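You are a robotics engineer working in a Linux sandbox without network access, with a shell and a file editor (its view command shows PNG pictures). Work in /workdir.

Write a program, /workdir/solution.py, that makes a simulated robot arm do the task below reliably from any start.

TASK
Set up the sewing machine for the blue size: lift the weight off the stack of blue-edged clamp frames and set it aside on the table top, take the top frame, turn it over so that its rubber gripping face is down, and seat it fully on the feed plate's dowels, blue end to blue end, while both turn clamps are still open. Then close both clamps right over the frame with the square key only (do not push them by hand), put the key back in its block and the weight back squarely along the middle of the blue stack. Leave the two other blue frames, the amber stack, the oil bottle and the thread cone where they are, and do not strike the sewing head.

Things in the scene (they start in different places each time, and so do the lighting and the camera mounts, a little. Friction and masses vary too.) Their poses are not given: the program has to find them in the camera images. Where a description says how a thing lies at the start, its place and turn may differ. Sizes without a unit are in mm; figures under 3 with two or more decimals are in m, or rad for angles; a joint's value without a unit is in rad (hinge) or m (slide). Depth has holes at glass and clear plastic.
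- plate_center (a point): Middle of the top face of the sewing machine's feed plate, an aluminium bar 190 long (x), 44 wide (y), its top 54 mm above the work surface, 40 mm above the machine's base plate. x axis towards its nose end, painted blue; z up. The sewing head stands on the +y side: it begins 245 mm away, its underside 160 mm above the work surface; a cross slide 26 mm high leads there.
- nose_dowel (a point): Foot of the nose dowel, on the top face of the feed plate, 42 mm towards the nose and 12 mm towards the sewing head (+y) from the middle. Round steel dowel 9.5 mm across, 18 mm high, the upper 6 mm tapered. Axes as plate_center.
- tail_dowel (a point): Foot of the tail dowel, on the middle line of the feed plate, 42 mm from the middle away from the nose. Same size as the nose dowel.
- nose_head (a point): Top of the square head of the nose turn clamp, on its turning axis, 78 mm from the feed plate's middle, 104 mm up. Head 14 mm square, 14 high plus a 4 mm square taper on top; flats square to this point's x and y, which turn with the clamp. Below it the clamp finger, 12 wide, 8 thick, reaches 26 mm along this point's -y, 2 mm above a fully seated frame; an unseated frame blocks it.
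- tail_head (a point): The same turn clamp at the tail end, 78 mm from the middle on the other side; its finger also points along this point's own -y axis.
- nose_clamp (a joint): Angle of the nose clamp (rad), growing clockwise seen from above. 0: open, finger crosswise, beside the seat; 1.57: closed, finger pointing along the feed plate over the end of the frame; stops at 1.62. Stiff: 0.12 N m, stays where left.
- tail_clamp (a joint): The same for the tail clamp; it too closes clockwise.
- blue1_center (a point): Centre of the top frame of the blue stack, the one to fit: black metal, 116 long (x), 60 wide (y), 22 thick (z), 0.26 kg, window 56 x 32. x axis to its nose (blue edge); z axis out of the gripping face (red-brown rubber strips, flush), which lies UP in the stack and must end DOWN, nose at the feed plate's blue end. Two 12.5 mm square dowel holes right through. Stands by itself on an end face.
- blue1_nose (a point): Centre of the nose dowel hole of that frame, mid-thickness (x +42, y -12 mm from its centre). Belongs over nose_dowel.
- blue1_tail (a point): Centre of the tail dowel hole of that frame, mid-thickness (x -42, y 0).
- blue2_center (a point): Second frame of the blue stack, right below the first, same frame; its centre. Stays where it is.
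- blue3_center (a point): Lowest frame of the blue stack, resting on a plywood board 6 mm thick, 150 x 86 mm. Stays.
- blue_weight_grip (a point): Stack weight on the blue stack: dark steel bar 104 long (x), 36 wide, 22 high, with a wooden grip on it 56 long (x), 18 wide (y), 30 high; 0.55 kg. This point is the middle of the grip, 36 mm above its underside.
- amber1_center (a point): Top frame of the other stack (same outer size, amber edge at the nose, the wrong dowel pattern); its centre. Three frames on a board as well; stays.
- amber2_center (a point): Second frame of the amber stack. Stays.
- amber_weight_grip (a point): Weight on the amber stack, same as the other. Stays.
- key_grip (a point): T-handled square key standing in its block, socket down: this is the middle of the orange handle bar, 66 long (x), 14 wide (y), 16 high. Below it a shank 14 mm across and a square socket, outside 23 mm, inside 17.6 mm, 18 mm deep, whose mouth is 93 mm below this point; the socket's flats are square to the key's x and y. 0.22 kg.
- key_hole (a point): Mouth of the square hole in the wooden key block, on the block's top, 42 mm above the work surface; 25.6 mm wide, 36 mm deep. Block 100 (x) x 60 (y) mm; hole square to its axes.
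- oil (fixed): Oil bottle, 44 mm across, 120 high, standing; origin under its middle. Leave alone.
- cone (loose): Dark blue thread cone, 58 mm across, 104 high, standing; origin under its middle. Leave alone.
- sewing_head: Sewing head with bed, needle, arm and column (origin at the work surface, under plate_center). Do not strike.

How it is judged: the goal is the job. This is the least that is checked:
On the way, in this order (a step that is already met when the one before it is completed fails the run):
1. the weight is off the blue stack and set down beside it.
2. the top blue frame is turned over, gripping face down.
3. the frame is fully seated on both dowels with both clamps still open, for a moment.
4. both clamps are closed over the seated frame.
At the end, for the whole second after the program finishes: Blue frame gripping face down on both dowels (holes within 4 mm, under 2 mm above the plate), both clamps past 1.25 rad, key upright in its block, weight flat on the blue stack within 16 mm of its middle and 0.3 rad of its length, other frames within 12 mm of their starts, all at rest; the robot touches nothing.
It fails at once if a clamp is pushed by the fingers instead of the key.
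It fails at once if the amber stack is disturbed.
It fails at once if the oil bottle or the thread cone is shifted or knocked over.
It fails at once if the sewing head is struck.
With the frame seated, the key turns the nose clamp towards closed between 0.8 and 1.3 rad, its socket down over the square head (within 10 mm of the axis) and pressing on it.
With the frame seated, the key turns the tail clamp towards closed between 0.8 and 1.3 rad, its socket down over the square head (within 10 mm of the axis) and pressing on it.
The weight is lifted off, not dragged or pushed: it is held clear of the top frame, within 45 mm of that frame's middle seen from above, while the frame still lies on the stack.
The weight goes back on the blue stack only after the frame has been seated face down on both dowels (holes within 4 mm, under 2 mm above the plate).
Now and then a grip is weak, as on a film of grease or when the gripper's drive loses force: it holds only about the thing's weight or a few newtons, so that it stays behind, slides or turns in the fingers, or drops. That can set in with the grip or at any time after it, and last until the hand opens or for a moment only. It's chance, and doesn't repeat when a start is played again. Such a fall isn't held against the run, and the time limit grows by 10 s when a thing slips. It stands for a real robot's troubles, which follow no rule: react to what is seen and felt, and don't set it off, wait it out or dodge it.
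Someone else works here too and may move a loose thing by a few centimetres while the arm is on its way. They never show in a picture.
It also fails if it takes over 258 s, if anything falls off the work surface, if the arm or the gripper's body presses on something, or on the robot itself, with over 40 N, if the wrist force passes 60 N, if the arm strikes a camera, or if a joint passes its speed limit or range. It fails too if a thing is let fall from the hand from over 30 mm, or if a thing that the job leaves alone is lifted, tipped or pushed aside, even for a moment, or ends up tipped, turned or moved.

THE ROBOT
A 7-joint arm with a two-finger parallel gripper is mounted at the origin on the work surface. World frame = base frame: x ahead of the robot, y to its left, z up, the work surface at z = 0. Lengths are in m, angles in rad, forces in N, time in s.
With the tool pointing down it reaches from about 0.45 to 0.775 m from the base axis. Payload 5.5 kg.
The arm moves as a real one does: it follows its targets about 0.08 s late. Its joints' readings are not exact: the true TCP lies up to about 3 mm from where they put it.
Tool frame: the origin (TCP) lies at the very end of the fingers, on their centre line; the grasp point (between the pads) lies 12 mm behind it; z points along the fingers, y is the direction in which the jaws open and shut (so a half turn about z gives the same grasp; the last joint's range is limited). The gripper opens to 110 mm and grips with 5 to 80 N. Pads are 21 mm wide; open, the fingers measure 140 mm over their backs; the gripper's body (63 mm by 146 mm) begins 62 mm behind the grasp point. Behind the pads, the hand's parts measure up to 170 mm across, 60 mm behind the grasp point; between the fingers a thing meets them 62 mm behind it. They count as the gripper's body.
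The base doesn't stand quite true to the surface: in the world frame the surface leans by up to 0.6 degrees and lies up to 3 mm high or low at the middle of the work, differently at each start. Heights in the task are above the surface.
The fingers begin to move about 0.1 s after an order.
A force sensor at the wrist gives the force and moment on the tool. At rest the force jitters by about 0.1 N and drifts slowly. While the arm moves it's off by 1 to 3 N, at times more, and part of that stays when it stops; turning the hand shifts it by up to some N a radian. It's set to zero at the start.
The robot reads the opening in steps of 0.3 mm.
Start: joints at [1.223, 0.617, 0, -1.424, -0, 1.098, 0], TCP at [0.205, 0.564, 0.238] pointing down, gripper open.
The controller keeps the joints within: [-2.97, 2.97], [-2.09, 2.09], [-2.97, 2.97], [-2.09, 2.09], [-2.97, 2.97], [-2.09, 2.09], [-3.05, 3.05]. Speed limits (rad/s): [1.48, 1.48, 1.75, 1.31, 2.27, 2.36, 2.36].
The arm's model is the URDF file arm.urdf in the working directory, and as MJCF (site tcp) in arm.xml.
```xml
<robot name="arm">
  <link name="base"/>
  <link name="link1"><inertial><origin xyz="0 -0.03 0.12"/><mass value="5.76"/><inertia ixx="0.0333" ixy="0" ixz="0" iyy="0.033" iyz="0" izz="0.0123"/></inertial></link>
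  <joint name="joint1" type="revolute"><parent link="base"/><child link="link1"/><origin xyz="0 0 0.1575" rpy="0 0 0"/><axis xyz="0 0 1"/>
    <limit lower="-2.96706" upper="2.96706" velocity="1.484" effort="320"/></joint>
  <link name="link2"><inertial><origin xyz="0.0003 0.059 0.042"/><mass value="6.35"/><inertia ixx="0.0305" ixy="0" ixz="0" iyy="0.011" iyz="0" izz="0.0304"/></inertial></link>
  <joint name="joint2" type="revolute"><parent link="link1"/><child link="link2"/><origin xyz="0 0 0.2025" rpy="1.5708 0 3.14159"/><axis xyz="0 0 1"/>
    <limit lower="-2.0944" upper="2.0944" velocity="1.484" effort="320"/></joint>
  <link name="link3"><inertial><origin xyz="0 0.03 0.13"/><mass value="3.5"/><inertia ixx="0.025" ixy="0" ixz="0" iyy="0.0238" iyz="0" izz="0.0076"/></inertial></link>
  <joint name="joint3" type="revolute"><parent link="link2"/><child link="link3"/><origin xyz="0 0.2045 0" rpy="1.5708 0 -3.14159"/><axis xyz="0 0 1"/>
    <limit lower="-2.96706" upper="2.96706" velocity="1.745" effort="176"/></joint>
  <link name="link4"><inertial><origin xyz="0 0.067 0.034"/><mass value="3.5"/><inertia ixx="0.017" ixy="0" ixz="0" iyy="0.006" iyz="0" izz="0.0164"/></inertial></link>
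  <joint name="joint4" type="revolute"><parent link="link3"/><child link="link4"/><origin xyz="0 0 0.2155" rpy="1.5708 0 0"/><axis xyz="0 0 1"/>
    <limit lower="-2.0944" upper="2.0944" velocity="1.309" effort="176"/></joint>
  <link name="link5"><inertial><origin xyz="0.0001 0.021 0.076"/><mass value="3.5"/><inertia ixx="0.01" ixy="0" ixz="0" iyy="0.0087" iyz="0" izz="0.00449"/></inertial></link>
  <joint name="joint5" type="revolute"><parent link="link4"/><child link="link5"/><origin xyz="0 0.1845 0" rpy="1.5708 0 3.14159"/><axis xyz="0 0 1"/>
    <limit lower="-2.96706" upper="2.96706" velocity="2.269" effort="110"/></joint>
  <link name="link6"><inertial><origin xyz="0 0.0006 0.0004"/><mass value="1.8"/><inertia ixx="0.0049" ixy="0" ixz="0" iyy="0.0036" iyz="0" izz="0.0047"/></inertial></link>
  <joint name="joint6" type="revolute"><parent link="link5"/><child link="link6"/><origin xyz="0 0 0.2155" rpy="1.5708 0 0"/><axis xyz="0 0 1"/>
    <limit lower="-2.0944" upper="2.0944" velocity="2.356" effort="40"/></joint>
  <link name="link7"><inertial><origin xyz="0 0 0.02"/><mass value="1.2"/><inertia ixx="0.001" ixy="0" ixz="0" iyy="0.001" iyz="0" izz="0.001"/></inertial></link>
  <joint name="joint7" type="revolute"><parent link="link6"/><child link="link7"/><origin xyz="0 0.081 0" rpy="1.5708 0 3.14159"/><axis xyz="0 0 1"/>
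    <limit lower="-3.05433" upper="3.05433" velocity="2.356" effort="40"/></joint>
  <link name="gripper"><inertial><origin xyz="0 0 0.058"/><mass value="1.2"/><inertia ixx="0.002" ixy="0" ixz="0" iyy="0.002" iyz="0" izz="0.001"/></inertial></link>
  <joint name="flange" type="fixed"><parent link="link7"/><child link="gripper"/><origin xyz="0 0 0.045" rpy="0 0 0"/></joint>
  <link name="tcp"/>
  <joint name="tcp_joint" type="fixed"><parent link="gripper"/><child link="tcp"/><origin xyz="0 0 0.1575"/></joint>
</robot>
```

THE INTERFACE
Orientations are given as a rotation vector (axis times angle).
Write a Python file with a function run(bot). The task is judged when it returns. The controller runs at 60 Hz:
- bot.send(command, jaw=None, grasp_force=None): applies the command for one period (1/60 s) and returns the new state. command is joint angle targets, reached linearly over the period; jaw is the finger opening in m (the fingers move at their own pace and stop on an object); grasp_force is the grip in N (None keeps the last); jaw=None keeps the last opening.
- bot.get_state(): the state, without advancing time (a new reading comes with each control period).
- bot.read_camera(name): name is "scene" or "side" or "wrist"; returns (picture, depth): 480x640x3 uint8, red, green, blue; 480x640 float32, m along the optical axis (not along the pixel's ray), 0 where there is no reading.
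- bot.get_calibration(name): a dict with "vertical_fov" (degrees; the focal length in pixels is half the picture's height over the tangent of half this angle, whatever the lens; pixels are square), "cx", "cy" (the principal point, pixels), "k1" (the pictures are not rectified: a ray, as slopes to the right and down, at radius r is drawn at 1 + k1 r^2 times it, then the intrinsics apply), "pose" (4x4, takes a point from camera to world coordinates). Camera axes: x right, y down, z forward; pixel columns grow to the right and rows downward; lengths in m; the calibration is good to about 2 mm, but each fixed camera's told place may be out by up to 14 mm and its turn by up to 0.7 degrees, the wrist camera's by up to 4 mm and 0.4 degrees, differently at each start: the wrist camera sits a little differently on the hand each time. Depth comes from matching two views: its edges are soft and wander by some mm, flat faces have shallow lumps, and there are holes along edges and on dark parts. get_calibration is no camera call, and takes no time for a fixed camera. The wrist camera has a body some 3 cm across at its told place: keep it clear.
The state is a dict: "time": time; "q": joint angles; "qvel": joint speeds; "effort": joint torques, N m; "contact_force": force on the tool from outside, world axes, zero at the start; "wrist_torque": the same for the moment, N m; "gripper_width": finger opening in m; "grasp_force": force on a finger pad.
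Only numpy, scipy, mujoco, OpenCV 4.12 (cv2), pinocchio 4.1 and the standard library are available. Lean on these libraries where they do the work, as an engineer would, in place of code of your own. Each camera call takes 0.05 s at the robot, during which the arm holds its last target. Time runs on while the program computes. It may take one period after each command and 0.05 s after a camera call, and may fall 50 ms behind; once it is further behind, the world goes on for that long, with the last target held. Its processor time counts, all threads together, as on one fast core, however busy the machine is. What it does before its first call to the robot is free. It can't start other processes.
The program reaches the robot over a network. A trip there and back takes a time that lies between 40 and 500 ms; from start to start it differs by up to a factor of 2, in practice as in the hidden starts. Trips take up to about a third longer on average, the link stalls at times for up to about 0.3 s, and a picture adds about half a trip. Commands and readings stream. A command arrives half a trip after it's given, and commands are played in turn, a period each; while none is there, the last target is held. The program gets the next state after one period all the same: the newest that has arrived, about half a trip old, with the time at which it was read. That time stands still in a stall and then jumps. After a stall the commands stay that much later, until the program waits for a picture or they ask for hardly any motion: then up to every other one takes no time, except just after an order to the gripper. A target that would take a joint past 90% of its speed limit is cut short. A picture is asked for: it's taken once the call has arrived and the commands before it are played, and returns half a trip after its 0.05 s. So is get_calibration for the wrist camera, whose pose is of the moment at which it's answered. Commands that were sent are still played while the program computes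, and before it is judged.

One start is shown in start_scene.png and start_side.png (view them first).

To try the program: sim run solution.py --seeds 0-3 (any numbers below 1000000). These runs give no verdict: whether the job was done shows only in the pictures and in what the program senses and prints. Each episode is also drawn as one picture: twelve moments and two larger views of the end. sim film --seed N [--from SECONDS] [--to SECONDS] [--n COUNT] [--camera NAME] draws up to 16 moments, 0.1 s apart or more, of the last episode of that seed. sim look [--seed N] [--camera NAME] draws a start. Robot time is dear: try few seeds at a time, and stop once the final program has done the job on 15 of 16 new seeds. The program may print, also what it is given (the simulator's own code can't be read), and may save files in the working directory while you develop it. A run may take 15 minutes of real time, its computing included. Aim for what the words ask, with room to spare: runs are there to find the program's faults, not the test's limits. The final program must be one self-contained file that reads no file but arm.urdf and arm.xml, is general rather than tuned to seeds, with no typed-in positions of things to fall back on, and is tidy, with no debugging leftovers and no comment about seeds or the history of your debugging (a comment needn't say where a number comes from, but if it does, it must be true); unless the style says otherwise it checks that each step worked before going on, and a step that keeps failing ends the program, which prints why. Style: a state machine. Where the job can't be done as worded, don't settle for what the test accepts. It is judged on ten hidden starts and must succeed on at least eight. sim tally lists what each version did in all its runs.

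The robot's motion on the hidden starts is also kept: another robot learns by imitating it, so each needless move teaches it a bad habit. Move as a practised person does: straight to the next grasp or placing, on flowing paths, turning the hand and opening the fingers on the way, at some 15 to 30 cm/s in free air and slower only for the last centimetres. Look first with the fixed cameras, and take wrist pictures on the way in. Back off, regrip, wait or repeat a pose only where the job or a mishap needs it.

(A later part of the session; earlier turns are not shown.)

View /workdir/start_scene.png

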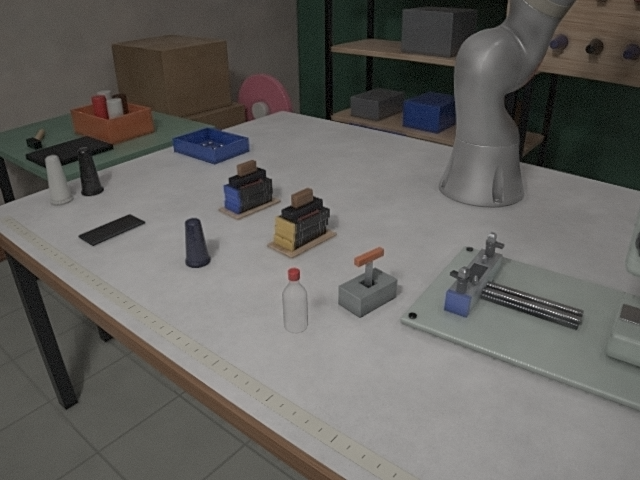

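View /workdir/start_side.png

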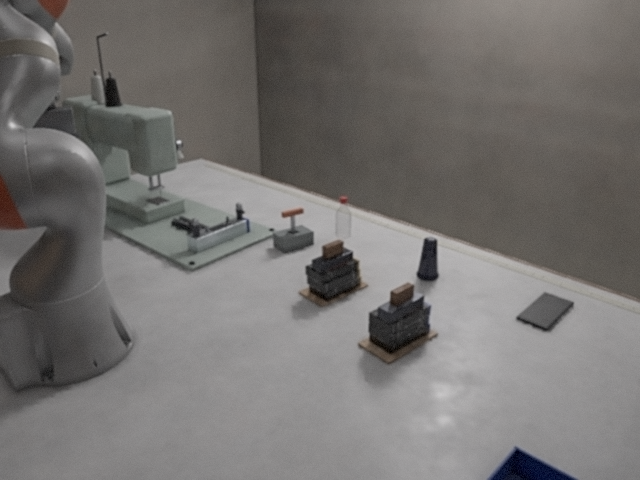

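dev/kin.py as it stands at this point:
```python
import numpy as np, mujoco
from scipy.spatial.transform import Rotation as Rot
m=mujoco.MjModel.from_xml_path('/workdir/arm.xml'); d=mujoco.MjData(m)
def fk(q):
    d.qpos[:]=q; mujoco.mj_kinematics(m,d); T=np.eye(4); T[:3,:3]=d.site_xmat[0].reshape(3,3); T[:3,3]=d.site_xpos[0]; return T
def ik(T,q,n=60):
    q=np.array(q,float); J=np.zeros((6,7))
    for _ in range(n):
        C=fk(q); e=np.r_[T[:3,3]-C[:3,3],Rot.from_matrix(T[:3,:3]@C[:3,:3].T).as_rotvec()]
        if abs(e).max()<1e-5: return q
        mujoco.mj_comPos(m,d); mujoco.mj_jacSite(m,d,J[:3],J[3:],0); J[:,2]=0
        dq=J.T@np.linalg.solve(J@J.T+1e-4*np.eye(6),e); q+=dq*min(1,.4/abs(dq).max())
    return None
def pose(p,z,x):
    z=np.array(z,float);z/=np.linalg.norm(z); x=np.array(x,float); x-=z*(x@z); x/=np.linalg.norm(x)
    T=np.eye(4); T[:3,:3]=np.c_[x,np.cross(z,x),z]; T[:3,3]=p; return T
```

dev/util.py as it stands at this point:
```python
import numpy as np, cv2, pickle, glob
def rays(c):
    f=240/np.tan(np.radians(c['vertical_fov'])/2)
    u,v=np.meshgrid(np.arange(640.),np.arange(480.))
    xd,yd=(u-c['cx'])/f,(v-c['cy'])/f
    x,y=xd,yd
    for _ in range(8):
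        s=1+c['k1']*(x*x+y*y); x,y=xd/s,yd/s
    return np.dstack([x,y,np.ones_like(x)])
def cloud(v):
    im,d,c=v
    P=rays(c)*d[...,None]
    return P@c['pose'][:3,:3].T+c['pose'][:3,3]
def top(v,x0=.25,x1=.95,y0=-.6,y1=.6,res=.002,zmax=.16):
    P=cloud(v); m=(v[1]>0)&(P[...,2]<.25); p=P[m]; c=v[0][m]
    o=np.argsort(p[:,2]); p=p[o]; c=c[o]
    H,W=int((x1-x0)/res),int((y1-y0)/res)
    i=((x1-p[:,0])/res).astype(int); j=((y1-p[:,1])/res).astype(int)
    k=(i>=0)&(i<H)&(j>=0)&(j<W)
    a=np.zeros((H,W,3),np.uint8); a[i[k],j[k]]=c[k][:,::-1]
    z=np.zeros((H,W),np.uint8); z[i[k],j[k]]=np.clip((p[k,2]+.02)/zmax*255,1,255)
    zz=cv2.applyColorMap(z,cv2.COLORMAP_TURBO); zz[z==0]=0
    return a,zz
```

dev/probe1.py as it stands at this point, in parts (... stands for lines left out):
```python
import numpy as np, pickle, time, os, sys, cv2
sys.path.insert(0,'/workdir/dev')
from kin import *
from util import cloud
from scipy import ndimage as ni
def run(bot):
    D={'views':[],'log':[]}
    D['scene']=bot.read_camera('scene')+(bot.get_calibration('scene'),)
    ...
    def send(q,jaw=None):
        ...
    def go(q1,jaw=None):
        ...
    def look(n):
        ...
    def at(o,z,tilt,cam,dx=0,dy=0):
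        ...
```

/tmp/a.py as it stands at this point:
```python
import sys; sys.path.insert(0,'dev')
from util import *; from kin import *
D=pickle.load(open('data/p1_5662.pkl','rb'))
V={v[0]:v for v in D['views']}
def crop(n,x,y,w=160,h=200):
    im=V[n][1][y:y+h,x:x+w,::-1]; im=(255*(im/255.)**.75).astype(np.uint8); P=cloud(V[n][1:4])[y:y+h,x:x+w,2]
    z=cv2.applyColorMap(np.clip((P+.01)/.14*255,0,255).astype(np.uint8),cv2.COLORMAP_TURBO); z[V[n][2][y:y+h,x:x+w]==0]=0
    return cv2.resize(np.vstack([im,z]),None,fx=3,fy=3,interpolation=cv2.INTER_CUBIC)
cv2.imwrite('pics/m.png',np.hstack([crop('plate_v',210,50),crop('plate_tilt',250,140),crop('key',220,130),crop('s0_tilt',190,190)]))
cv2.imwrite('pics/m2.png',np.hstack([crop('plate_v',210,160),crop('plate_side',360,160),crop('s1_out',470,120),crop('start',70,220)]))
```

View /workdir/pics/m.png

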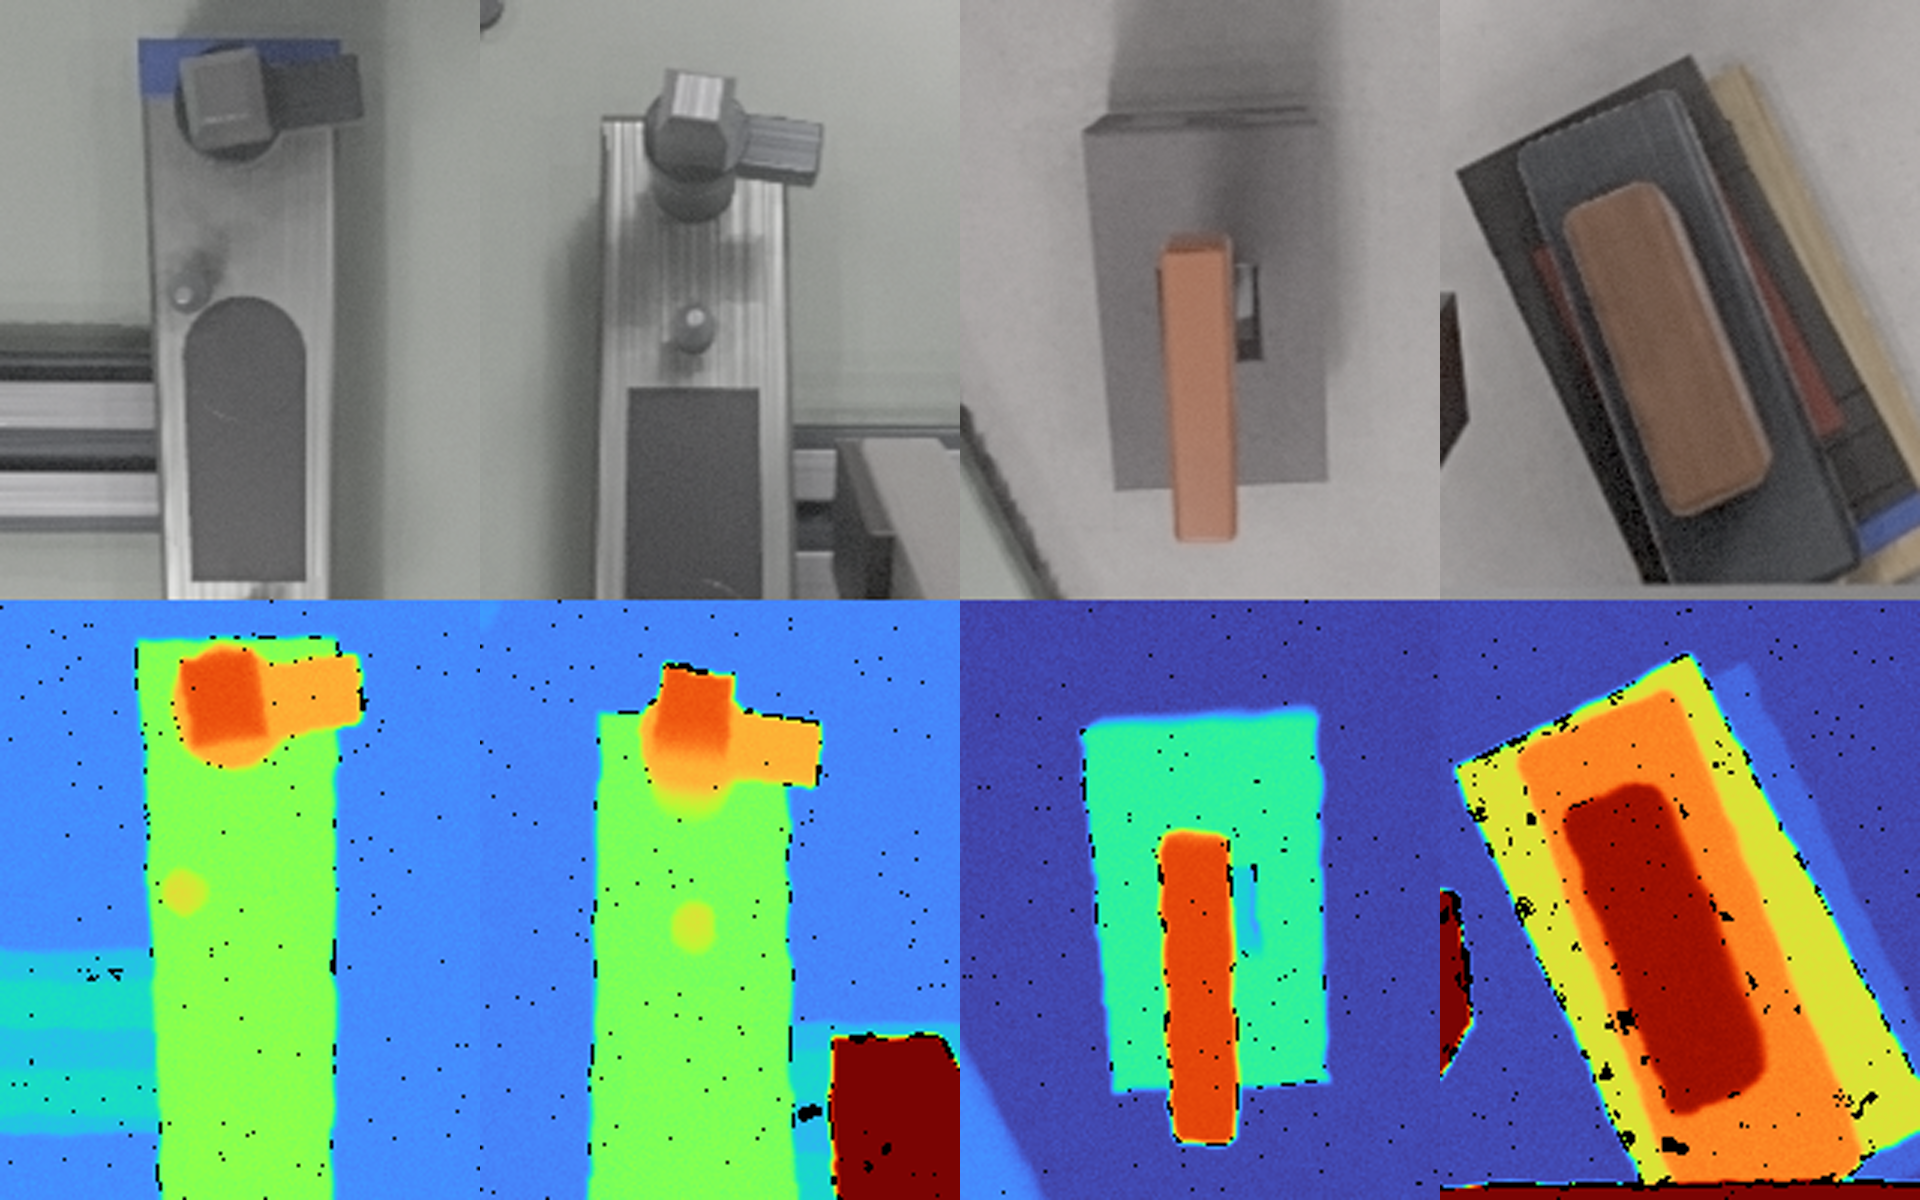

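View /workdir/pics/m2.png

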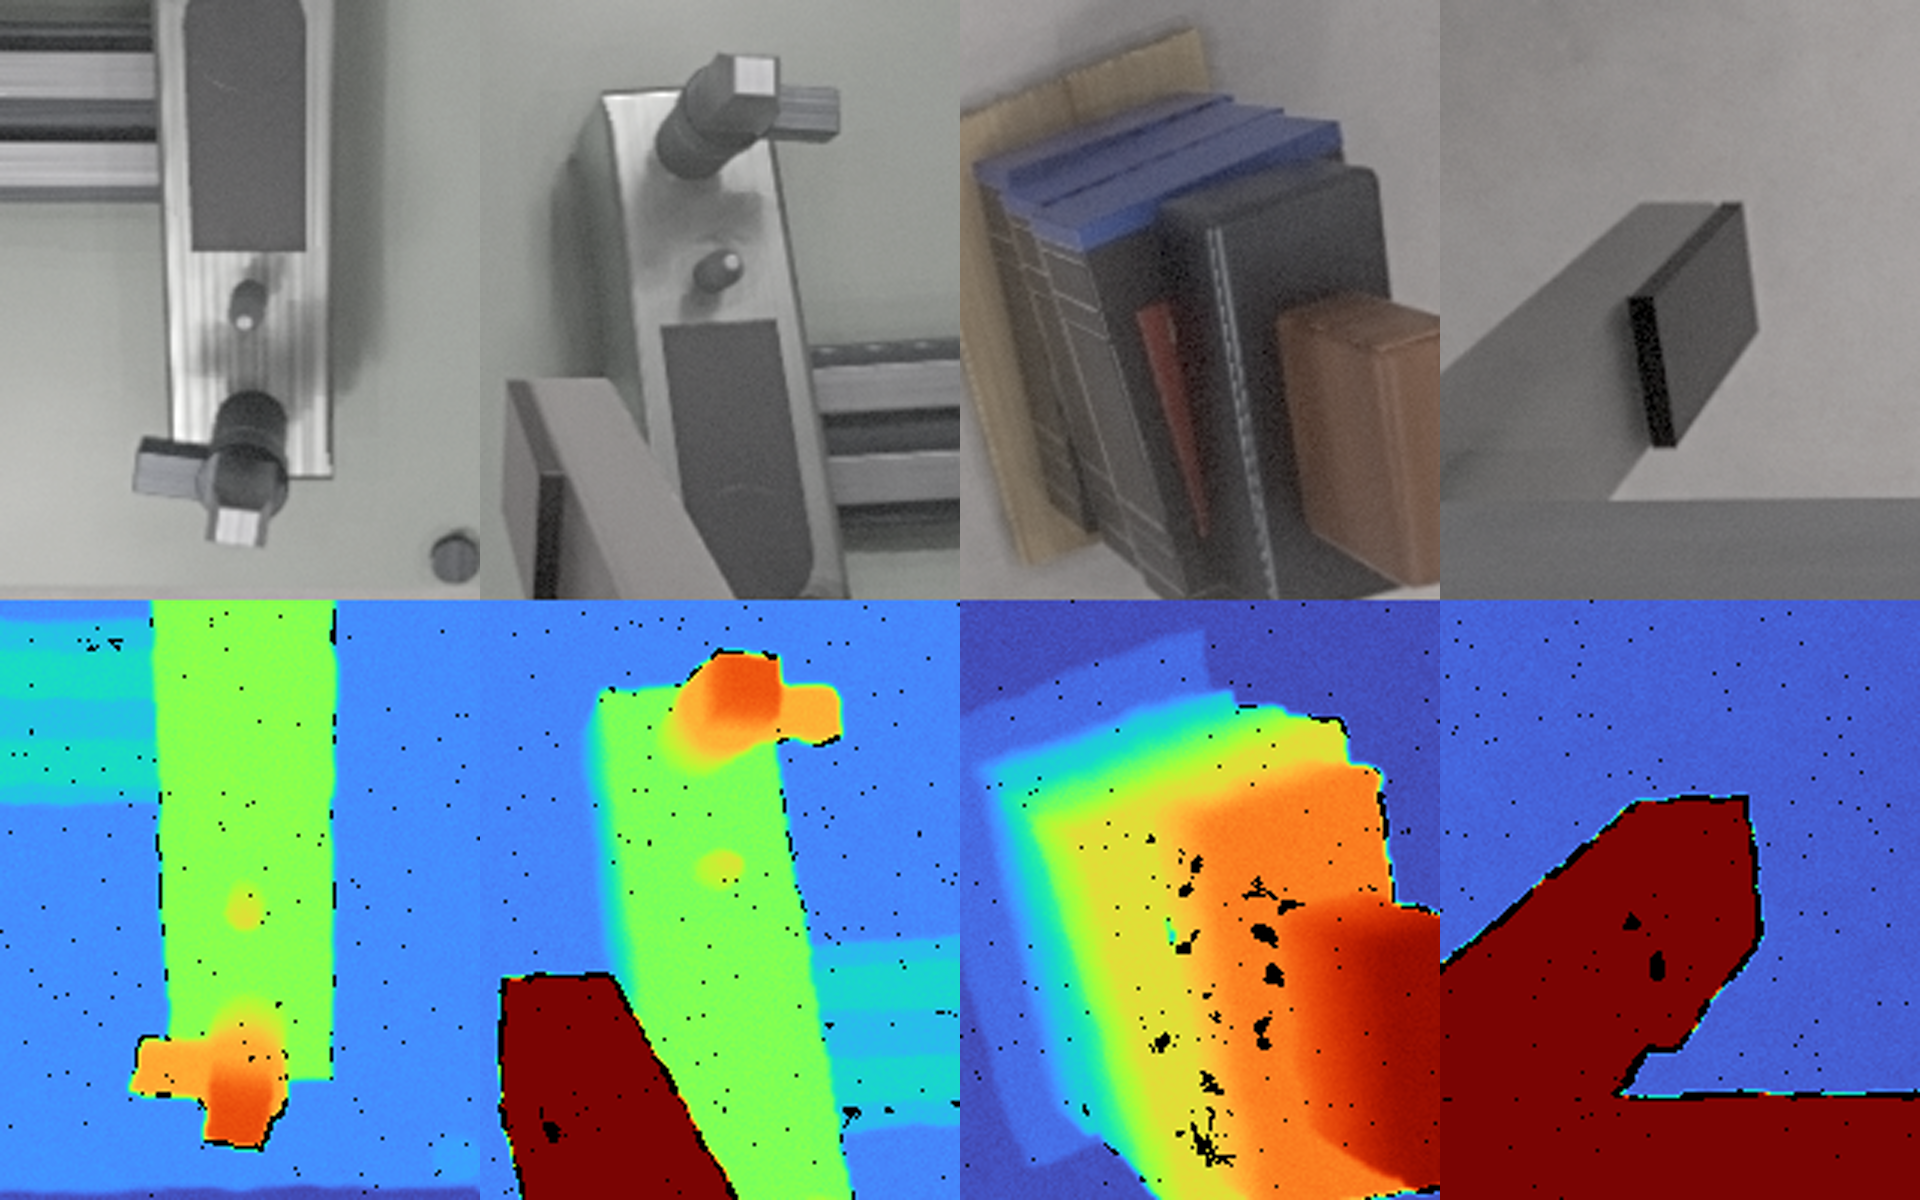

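```bash
cd /workdir; mkdir -p src; cat > src/10_geom.py <<'E'
# ---------------------------------------------------------------- poses and shapes

def pose(p=(0, 0, 0), R=np.eye(3)):
    T = np.eye(4)
    T[:3, :3], T[:3, 3] = R, p
    return T


def spin(axis, angle):
    """Pose of a pure turn about an axis."""
    return pose(R=cv2.Rodrigues(np.asarray(axis, float) * angle)[0])


def shifted(T, offset):
    """T moved by an offset in world axes."""
    return pose(T[:3, 3] + offset, T[:3, :3])


def apply(T, points):
    return points @ T[:3, :3].T + T[:3, 3]


def unit(v):
    return v / np.maximum(norm(v, axis=-1, keepdims=True), 1e-12)


def wrap(angle, period=2 * PI):
    return (angle + period / 2) % period - period / 2


def heading(v):
    return np.arctan2(v[1], v[0])


class Part:
    """Upright box, or cylinder if `round`, narrowing to `taper` times its width on top. Sizes in mm."""

    def __init__(self, length, width, z0, z1, x=0, y=0, taper=1.0, round=False):
        self.centre = np.array([x, y, (z0 + z1) / 2]) * MM
        self.half = np.array([length, width, z1 - z0]) * MM / 2
        n = 16 if round else 4
        a = (np.arange(n) + 0.5) * 2 * PI / n
        ring = np.c_[np.cos(a), np.sin(a), np.zeros(n)] / np.cos(PI / n) * self.half
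        self.low = self.centre + ring - Z * self.half
        self.high = self.centre + ring * taper + Z * self.half
        self.sides = unit(np.cross(np.roll(self.low, -1, 0) - self.low, self.high - self.low))
        self.normals = np.vstack([self.sides, Z, -Z])
        self.offsets = (self.normals * np.vstack([self.low, self.high[0], self.low[0]])).sum(1)

    def outside(self, points):
        """How far points lie outside (negative: inside)."""
        return (points @ self.normals.T - self.offsets).max(1)

    def faces(self, pitch):
        """Rows of point, normal, spread over the faces."""
        def steps(length):
            n = max(1, int(length / pitch))
            return (np.arange(n) + 0.5) / n

        rows = []
        for i, normal in enumerate(self.sides):
            j = (i + 1) % len(self.low)
            for s in steps(norm(self.low[j] - self.low[i])):
                a, b = (r[i] + s * (r[j] - r[i]) for r in (self.low, self.high))
                rows += [np.r_[a + t * (b - a), normal] for t in steps(norm(b - a))]
        for side in (1, -1):
            rows += [np.r_[self.centre + self.half * (2 * s - 1, 2 * t - 1, side), side * Z]
                     for s in steps(2 * self.half[0]) for t in steps(2 * self.half[1])]
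        rows = np.array(rows)
        return rows[self.outside(rows[:, :3]) < 1e-6]

    def edges(self, pitch, hole=False):
        """Rows of point, direction and the two faces' normals, spread along the edges."""
        rows = []
        for i, side in enumerate(self.sides):
            j = (i + 1) % len(self.low)
            wall = -side if hole else side
            lines = [(self.low[i], self.low[j], -Z, wall), (self.high[i], self.high[j], Z, wall)]
            if not hole:
                lines.append((self.low[j], self.high[j], side, self.sides[j]))
            for a, b, n1, n2 in lines:
                n = max(1, int(norm(b - a) / pitch))
                rows += [np.r_[a + (k + 0.5) / n * (b - a), unit(b - a), n1, n2] for k in range(n)]
        return np.array(rows)


class Shape:
    """A rigid thing made of parts, sampled for comparison with pictures."""

    def __init__(self, *parts, holes=(), pitch=4 * MM):
        self.parts = parts
        faces, edges = [], []
        for part in parts:
            for rows, found in ((part.faces(pitch), faces), (part.edges(pitch / 2), edges)):
                for other in (*parts, *holes):
                    if other is not part:
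                        rows = rows[other.outside(rows[:, :3]) > 0.5 * MM]
                found.append(rows)
        for hole in holes:
            rim = hole.edges(pitch / 2, hole=True)
            edges.append(rim[np.min([abs(part.outside(rim[:, :3])) for part in parts], 0) < 0.1 * MM])
        faces, edges = np.vstack(faces), np.vstack(edges)
        self.points, self.normals = faces[:, :3], faces[:, 3:]
        self.edges = edges.reshape(-1, 4, 3)
        self.corners = np.vstack([ring for part in parts for ring in (part.low, part.high)])

    def distance(self, T, points):
        """Signed distance of points from the parts' bounding boxes, with the shape at T."""
        local = apply(inv(T), points)
        best = np.inf
        for part in self.parts:
            d = abs(local - part.centre) - part.half
            best = np.minimum(best, norm(np.maximum(d, 0), axis=-1) + np.minimum(d.max(-1), 0))
        return best


E
cat > src/30_vision.py <<'E'
# ---------------------------------------------------------------- vision

class Lens:
    def __init__(self, calibration):
        self.focal = HEIGHT / 2 / np.tan(np.radians(calibration["vertical_fov"]) / 2)
        self.centre = np.array([calibration["cx"], calibration["cy"]])
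        self.k1 = calibration["k1"]
        K = np.array([[self.focal, 0, self.centre[0]], [0, self.focal, self.centre[1]], [0, 0, 1]])
        slopes, _ = cv2.initInverseRectificationMap(K, np.array([self.k1, 0, 0, 0]), None, np.eye(3),
                                                    (WIDTH, HEIGHT), cv2.CV_32FC2)
        self.rays = np.dstack([slopes, np.ones((HEIGHT, WIDTH), np.float32)])

    def project(self, points):
        slopes = points[..., :2] / np.maximum(points[..., 2:], 0.01)
        r2 = np.minimum(slopes[..., :1] ** 2 + slopes[..., 1:] ** 2, 2.0)
        return self.centre + self.focal * slopes * (1 + self.k1 * r2)


def sample(image, pixels):
    """Image values at an (n, m, 2) array of pixel positions."""
    return cv2.remap(image, pixels.astype(np.float32), None, cv2.INTER_LINEAR, borderMode=cv2.BORDER_REPLICATE)


def peak(strength, offsets):
    """Offset and height of the maximum of every row, interpolated; height 0 if it lies at an end."""
    rows, best = np.arange(len(strength)), strength.argmax(1)
    k = np.clip(best, 1, strength.shape[1] - 2)
    a, b, c = (strength[rows, k + i] for i in (-1, 0, 1))
    fraction = np.clip(0.5 * (a - c) / np.minimum(a - 2 * b + c, -1e-9), -1, 1)
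    return offsets[k] + fraction * (offsets[1] - offsets[0]), b * (best == k)


class View:
    """A colour and depth picture with its camera pose; finds shapes in it."""

    def __init__(self, picture, depth, lens, camera):
        self.picture, self.depth, self.lens, self.camera = picture, depth, lens, camera
        self.smooth = cv2.GaussianBlur(picture.astype(np.float32), (0, 0), 0.7)
        self.filled = depth.copy()
        valid = (depth > 0).astype(np.float32)
        for size in (3, 7):
            mean = cv2.blur(depth, (size, size)) / np.maximum(cv2.blur(valid, (size, size)), 1e-3)
            np.copyto(self.filled, mean, where=self.filled < 0.01)
        self.nearest = cv2.erode(np.where(self.filled > 0.01, self.filled, np.float32(9)), np.ones((5, 5)))

    def cloud(self, step=2):
        """World points and their colours."""
        depth = self.depth[::step, ::step]
        ok = depth > 0
        return (apply(self.camera, self.lens.rays[::step, ::step][ok] * depth[ok, None]),
                self.smooth[::step, ::step][ok])

    def lookup(self, image, points):
        """Image values where camera-frame points are drawn; 0 outside the picture."""
        pixels = np.rint(self.lens.project(points)).astype(int)
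        u, v = pixels[..., 0], pixels[..., 1]
        inside = (u >= 2) & (u < WIDTH - 2) & (v >= 2) & (v < HEIGHT - 2)
        return image[v * inside, u * inside] * inside

    def facing(self, shape, T):
        """Camera-frame points and normals of the faces that the camera looks at."""
        C = inv(self.camera) @ T
        points, normals = apply(C, shape.points), shape.normals @ C[:3, :3].T
        front = (unit(points) * normals).sum(1) < -0.2
        return points[front], normals[front]

    def evidence(self, points, tolerance):
        """Shares of the points that lie on what is seen, and that the camera sees right through."""
        depth = self.lookup(self.depth, points)
        gap = np.where(depth > 0, depth - points[..., 2], -1)
        return (abs(gap) < tolerance).mean(-1), (gap > tolerance).mean(-1)

    def support(self, shape, T, tolerance=4 * MM):
        """How well the picture bears out the shape at T: up to 1, and negative if it is not there."""
        on, through = self.evidence(self.facing(shape, T)[0], tolerance)
        return on - 2 * through

    def match(self, shape, T, reach, turns, step=5 * MM, tolerance=6 * MM):
        """Best pose and its support among level shifts of T within reach and turns about the vertical."""
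        line = np.arange(-round(reach / step), round(reach / step) + 1) * step
        shifts = np.array([(x, y, 0) for x in line for y in line])
        seen_shifts = (shifts @ self.camera[:3, :3]).astype(np.float32)
        best = T, -np.inf
        for turn in turns:
            turned = pose(T[:3, 3], spin(Z, turn)[:3, :3] @ T[:3, :3])
            points = self.facing(shape, turned)[0].astype(np.float32)
            points = points[np.linspace(0, len(points) - 1, 150).astype(int)]
            on, through = self.evidence(points + seen_shifts[:, None], tolerance)
            score = on - 2 * through - 0.3 * norm(shifts, axis=1) - 0.01 * abs(turn)
            if score.max() > best[1]:
                best = shifted(turned, shifts[score.argmax()]), score.max()
        return best

    def face_errors(self, shape, T, gate):
        """Depth against the faces: points, directions, errors and their spreads, in the camera frame."""
        points, normals = self.facing(shape, T)
        gap = self.lookup(self.depth, points) - points[:, 2]
        error = gap / points[:, 2] * (points * normals).sum(1)
        ok = (abs(error) < gate) & (abs(gap) < 3 * gate)
        return points[ok], normals[ok], error[ok], np.full(ok.sum(), 1 * MM)

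    def edge_errors(self, shape, T, gate, use_colour):
        """Steps in depth or colour against the edges, given as by face_errors."""
        C = inv(self.camera) @ T
        points = apply(C, shape.edges[:, 0])
        along, n1, n2 = (shape.edges[:, k] @ C[:3, :3].T for k in (1, 2, 3))
        rays = unit(points)
        f1, f2 = (rays * n1).sum(1), (rays * n2).sum(1)
        ok = f1 * f2 < 0
        if use_colour:
            ok |= (np.maximum(f1, f2) < -0.2) & ((n1 * n2).sum(1) < 0.8)
        ok &= self.lookup(self.nearest, points) > points[:, 2] - gate - 4 * MM
        if not ok.any():
            return points[ok], points[ok], f1[ok], f1[ok]
        points, out = points[ok], unit(np.cross(rays[ok], along[ok]))
        out *= np.sign((out * (n1 + n2)[ok]).sum(1))[:, None]
        pixels = self.lens.project(points)
        tangent = unit(self.lens.project(points + along[ok] * 1e-4) - pixels)
        across = tangent[:, ::-1] * (1, -1)
        scale = ((self.lens.project(points + out * 1e-4) - pixels) * across).sum(1) / 1e-4
        across, scale = across * np.sign(scale)[:, None], abs(scale)
        span = 3.5 if use_colour else max(4.0, gate * np.median(scale))
        offsets = np.arange(-span, span + 0.1, 0.5)
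        line = pixels[:, None] + offsets[:, None] * across[:, None]
        middles = offsets[1:-1]
        if use_colour:
            colour = sample(self.smooth, line)
            strength = norm(colour[:, 2:] - colour[:, :-2], axis=2) * np.exp(-0.5 * (middles / 3) ** 2)
            offset, height = peak(strength, middles)
            ok, spread = height > 4, 0.5 + 6 / np.maximum(height, 1)
        else:
            gap = sample(self.filled, line) - points[:, 2:]
            rise = np.where(abs(gap[:, :-2]) < 2 * gate + 0.5 * (gap[:, 2:] - gap[:, :-2]).clip(0) * 4,
                            gap[:, 2:] - gap[:, :-2], 0)
            offset, height = peak(rise, middles)
            ok, spread = height > 2.5 * MM, np.full(len(points), 2.0)
        return points[ok], out[ok], (offset / scale)[ok], (spread / scale)[ok]

    def fit(self, shape, T0, slack, gates=(8, 6, 4, 3, 3, 2, 2, 2), pivot=(0, 0, 0)):
        """Pose near T0 that fits depth and edges best. slack: how far it may be off along (mm) and
        about (degrees) its own axes; gates (mm): errors beyond these are ignored, round by round."""
        prior = np.diag(1 / (np.asarray(slack) * np.repeat([MM, DEG], 3)) ** 2)
        state, T = np.zeros(6), T0
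        for gate in np.array(gates) * MM:
            found = [self.face_errors(shape, T, gate), self.edge_errors(shape, T, gate, False)]
            if gate < 3.5 * MM:
                found.append(self.edge_errors(shape, T, gate, True))
            points, normals, error, spread = (np.concatenate(column) for column in zip(*found))
            C = inv(T) @ self.camera
            normals = normals @ C[:3, :3].T
            J = np.c_[normals, np.cross(apply(C, points) - pivot, normals)]
            step = np.zeros(6)
            for _ in range(3):
                weight = 0.1 / (spread ** 2 + (error - J @ step) ** 2 * (2 * MM / gate) ** 2)
                step = np.linalg.solve(J.T * weight @ J + prior, J.T @ (weight * error) - prior @ state)
            state += step
            T = T0 @ pose(state[:3] + pivot, cv2.Rodrigues(state[3:])[0]) @ pose(-np.array(pivot))
        return T


E
cat > dev/vt.py <<'E'
import numpy as np, cv2, pickle, glob, sys, time
from numpy.linalg import inv, norm
MM=1e-3; PI=np.pi; DEG=PI/180; X,Y,Z=np.eye(3); WIDTH,HEIGHT=640,480
exec(open('/workdir/src/10_geom.py').read()); exec(open('/workdir/src/30_vision.py').read())
sys.path.insert(0,'/workdir/dev'); from kin import fk
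np.set_printoptions(precision=2,suppress=True,linewidth=170)
def draw(v,items,k=3,crop=None):
    im=cv2.resize((255*(v.picture[...,::-1]/255.)**.8).astype(np.uint8),None,fx=k,fy=k,interpolation=cv2.INTER_CUBIC)
    for sh,T in items:
        C=inv(v.camera)@T; p=apply(C,sh.edges[:,0]); r=unit(p)
        f=np.minimum((r*(sh.edges[:,2]@C[:3,:3].T)).sum(1),(r*(sh.edges[:,3]@C[:3,:3].T)).sum(1))<0
        f&=v.lookup(v.nearest,p)>p[:,2]-.007
        for u in v.lens.project(p[f]): cv2.circle(im,tuple(np.rint((u+.5)*k-.5).astype(int)),1,(0,255,0),-1)
    if crop: im=im[crop[1]*k:crop[3]*k,crop[0]*k:crop[2]*k]
    return im
def six(T): return np.r_[T[:3,3]*1000,np.degrees(cv2.Rodrigues(T[:3,:3])[0].ravel())]
E
cat > /tmp/a.py <<'E'
exec(open('/workdir/dev/vt.py').read())
import util
ims=[]
def hand(w=110.4,fw=21,ft=12,pt=3,pl=28,bx=23.5,bz=-74):
    return Shape(*[Part(21,pt,-pl,0,y=s*(w/2+pt/2)) for s in(1,-1)],*[Part(fw,ft,bz,0,y=s*(w/2+pt+ft/2)) for s in(1,-1)],Part(2*bx,170,-120,bz),pitch=3*MM)
H=hand()
for f in sorted(glob.glob('data/s0_*')):
    D=pickle.load(open(f,'rb')); T=fk(D['state']['q']); im,d,c=D['wrist']; L=Lens(c); print(abs(L.rays-util.rays(c)).max())
    v=View(im,d,L,inv(T)@c['pose']); t=time.time()
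    F=v.fit(H,np.eye(4),[2.5]*3+[.25]*3,pivot=v.camera[:3,3]); print(six(F),v.support(H,F),time.time()-t)
    ims.append(draw(v,[(H,F)],3,(0,265,640,405)))
cv2.imwrite('pics/m.png',np.vstack(ims[:3]))
E
python3 /tmp/a.py
```

View /workdir/pics/m.png

```text
4.2032645919398703e-08
[ 2.1   2.11 -3.26 -0.08  0.35 -0.18] 0.3619550858652576 0.016399621963500977
4.2032645919398703e-08
[ 3.24 -1.18 -2.47  0.1   0.33  0.1 ] 0.3275080906148867 0.024619579315185547
4.2032645919398703e-08
[ 0.02 -0.84 -4.49 -0.1   0.31 -0.13] 0.36582017844886755 0.029242753982543945
4.2032645919398703e-08
[ 2.41 -1.95 -3.96 -0.15  0.23 -0.25] 0.3484224965706447 0.024715185165405273
4.2032645919398703e-08
[-2.55 -1.67 -1.16  0.11  0.28  0.06] 0.3076923076923077 0.023083209991455078
4.2032645919398703e-08
[ 0.68 -1.91 -5.24 -0.07  0.28 -0.19] 0.37816901408450704 0.02493739128112793
4.2032645919398703e-08
[-0.25 -0.75  0.46 -0.07  0.37 -0.25] 0.3024149286498353 0.024308204650878906
4.2032645919398703e-08
[ 0.56  0.5  -3.67 -0.02  0.45 -0.21] 0.3536021150033047 0.02482438087463379
```

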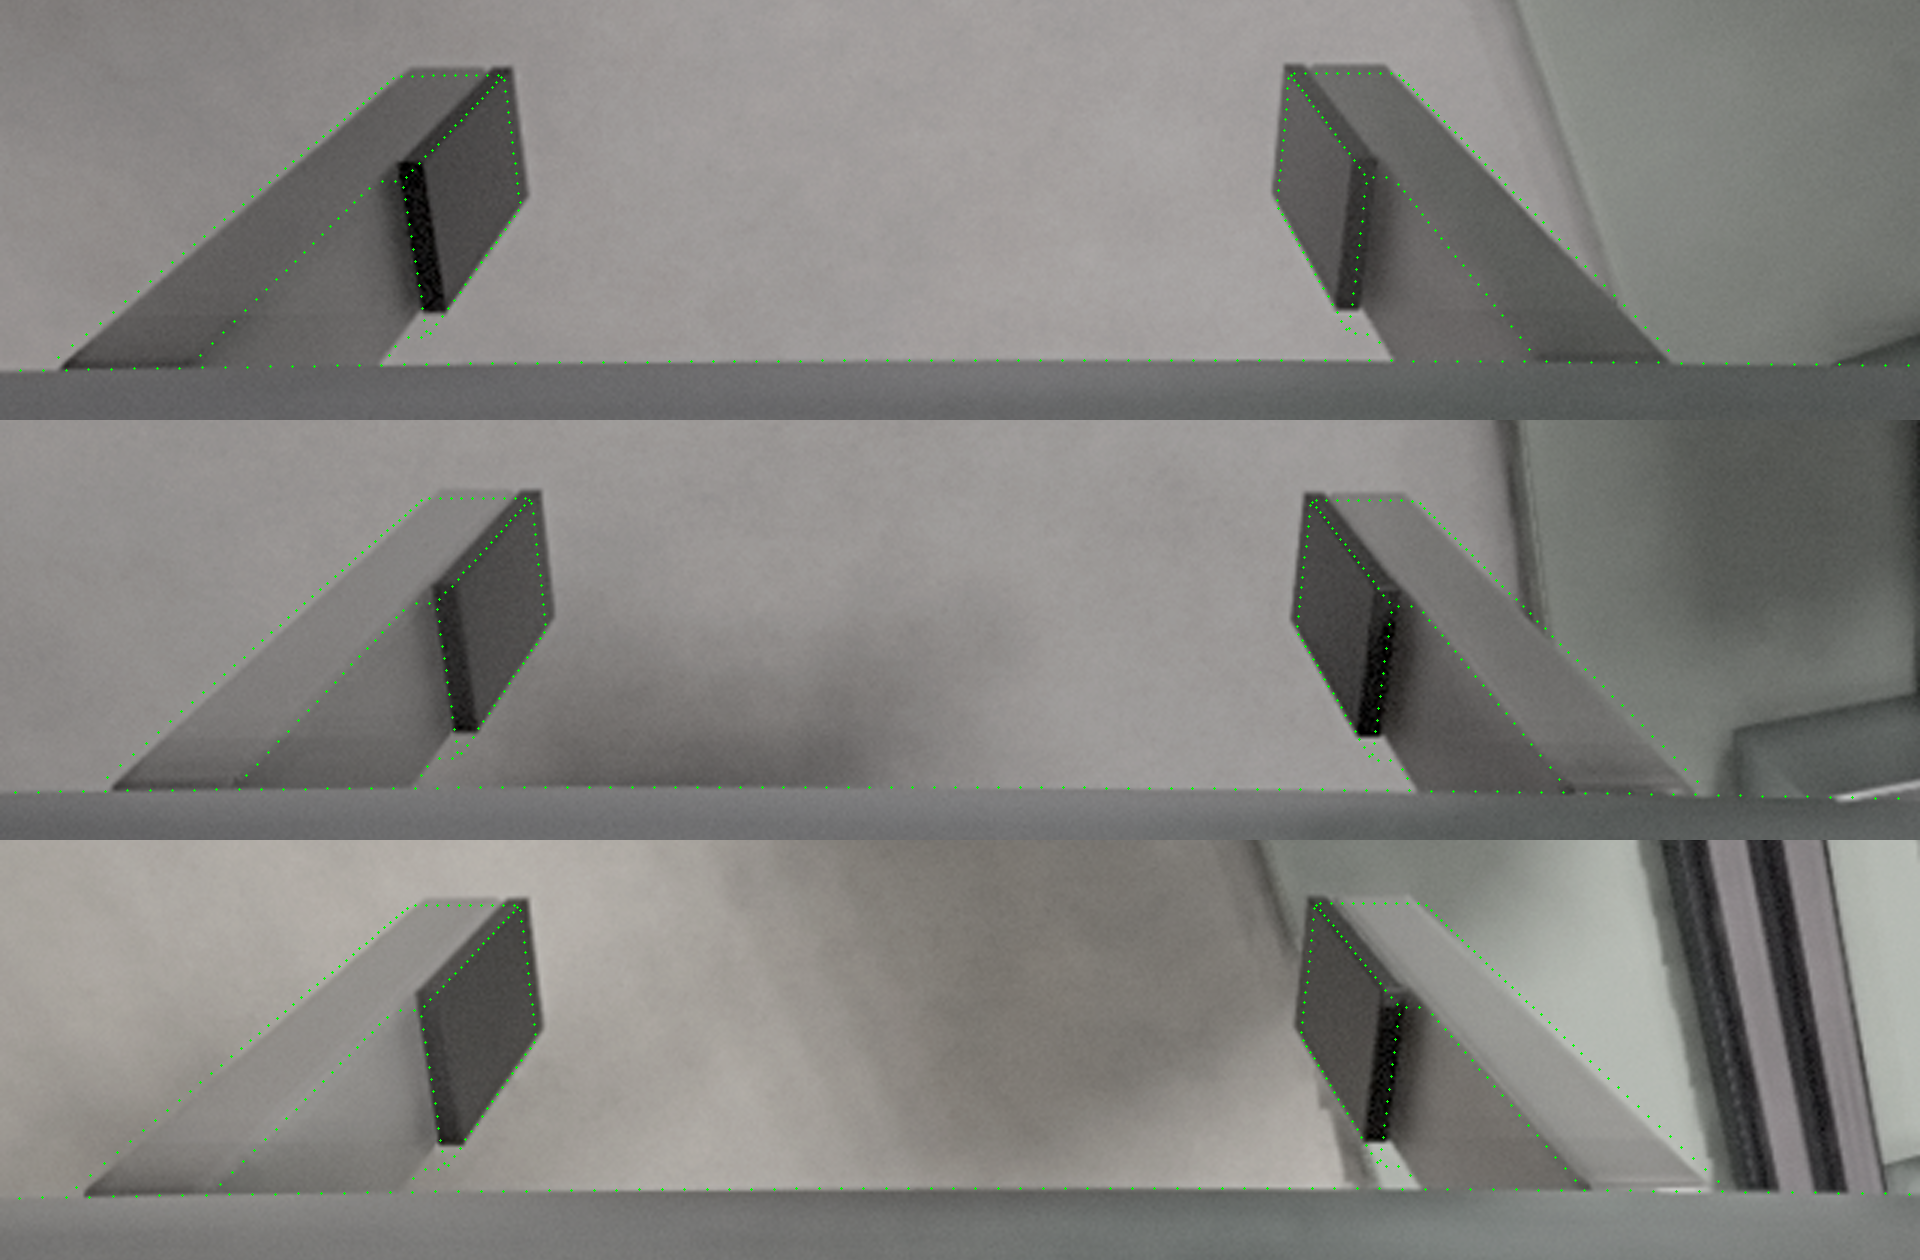

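```bash
cd /workdir; cat > /tmp/a.py <<'E'
exec(open('/workdir/dev/vt.py').read())
def hand(pw,pl,pt,fw,ft,fz,bx,bz,w=110.3):
    return Shape(*[Part(pw,pt,-pl,0,y=s*(w/2+pt/2)) for s in(1,-1)],*[Part(fw,ft,bz,fz,y=s*(w/2+pt+ft/2)) for s in(1,-1)],Part(2*bx,150,-120,bz),pitch=3*MM)
V=[]
for f in sorted(glob.glob('data/s0_*')):
    D=pickle.load(open(f,'rb')); T=fk(D['state']['q']); im,d,c=D['wrist']; V.append(View(im,d,Lens(c),inv(T)@c['pose']))
def ev(p,show=False):
    H=hand(*p); tot=0; Fs=[]
    for v in V:
        F=v.fit(H,np.eye(4),[4]*3+[.4]*3,pivot=v.camera[:3,3]); Fs.append(F)
        a=v.face_errors(H,F,.002)[2]; b=v.edge_errors(H,F,.002,True)[2]
        tot+=np.minimum(abs(a)*1e3,1).mean()+np.minimum(abs(b)*1e3,.6).mean()*2
        if show: print(six(pose(-v.camera[:3,3])@F@pose(v.camera[:3,3])),np.median(a)*1e3,a.std()*1e3,np.median(abs(b))*1e3)
    if show: cv2.imwrite('pics/m.png',np.vstack([draw(v,[(H,F)],3,(0,265,640,405)) for v,F in zip(V[:3],Fs)]))
    return tot/len(V)
p=np.array([21,29,3,19.5,11.5,0,23.5,-72.]); best=ev(p)
for st in (1,1,.5,.5,.25):
    for i in range(8):
        for s in (st,-st):
            while True:
                q=p.copy(); q[i]+=s; e=ev(q)
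                if e<best: p,best=q,e
                else: break
    print(p,best,flush=True)
ev(p,True)
E
OMP_NUM_THREADS=1 python3 /tmp/a.py
```

View /workdir/pics/m.png

```text
[ 20.   26.    3.   20.5  10.5  -1.   23.5 -72. ] 0.7368213895582846
[ 21.   26.    3.   21.5  10.5  -1.   24.5 -72. ] 0.6564153188158791
[ 21.5  26.    3.   22.   10.5  -1.5  24.5 -72. ] 0.6398371582615288
[ 21.5  26.    3.   22.   10.5  -1.5  24.5 -72. ] 0.6398371582615288
[ 21.25  26.     3.    21.75  10.75  -1.    24.5  -72.  ] 0.6213867097969026
[ 1.71  2.08 -0.68 -0.08  0.03 -0.19] 0.10266716529520709 0.4733417672959276 0.05626370669516147
[ 3.23 -1.04  0.44  0.14 -0.03  0.1 ] 0.08801358505613138 0.4583358408164912 0.0676263379635214
[-0.03 -1.32 -7.25 -0.19 -0.04 -0.03] -0.017958178567989588 0.5179564858342498 0.06599954260155327
[ 2.36 -2.11 -1.22 -0.18 -0.01 -0.22] 0.004013438649863797 0.45421630879528996 0.09988670577663661
[-2.48 -1.64 -3.97  0.09 -0.05  0.09] 0.13318020592424415 0.49470256342727964 0.0576705809050351
[ 0.24 -1.94 -2.92 -0.09  0.04 -0.16] -0.06506391851276552 0.4551602252886936 0.09086073462274688
[-0.47 -0.64 -2.37 -0.09 -0.   -0.25] -0.033962287380642914 0.5002632783937176 0.05806086026014107
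[ 0.04  0.57 -6.32 -0.02  0.13 -0.19] 0.14651814416746123 0.4935440352403515 0.062072092185964385
```

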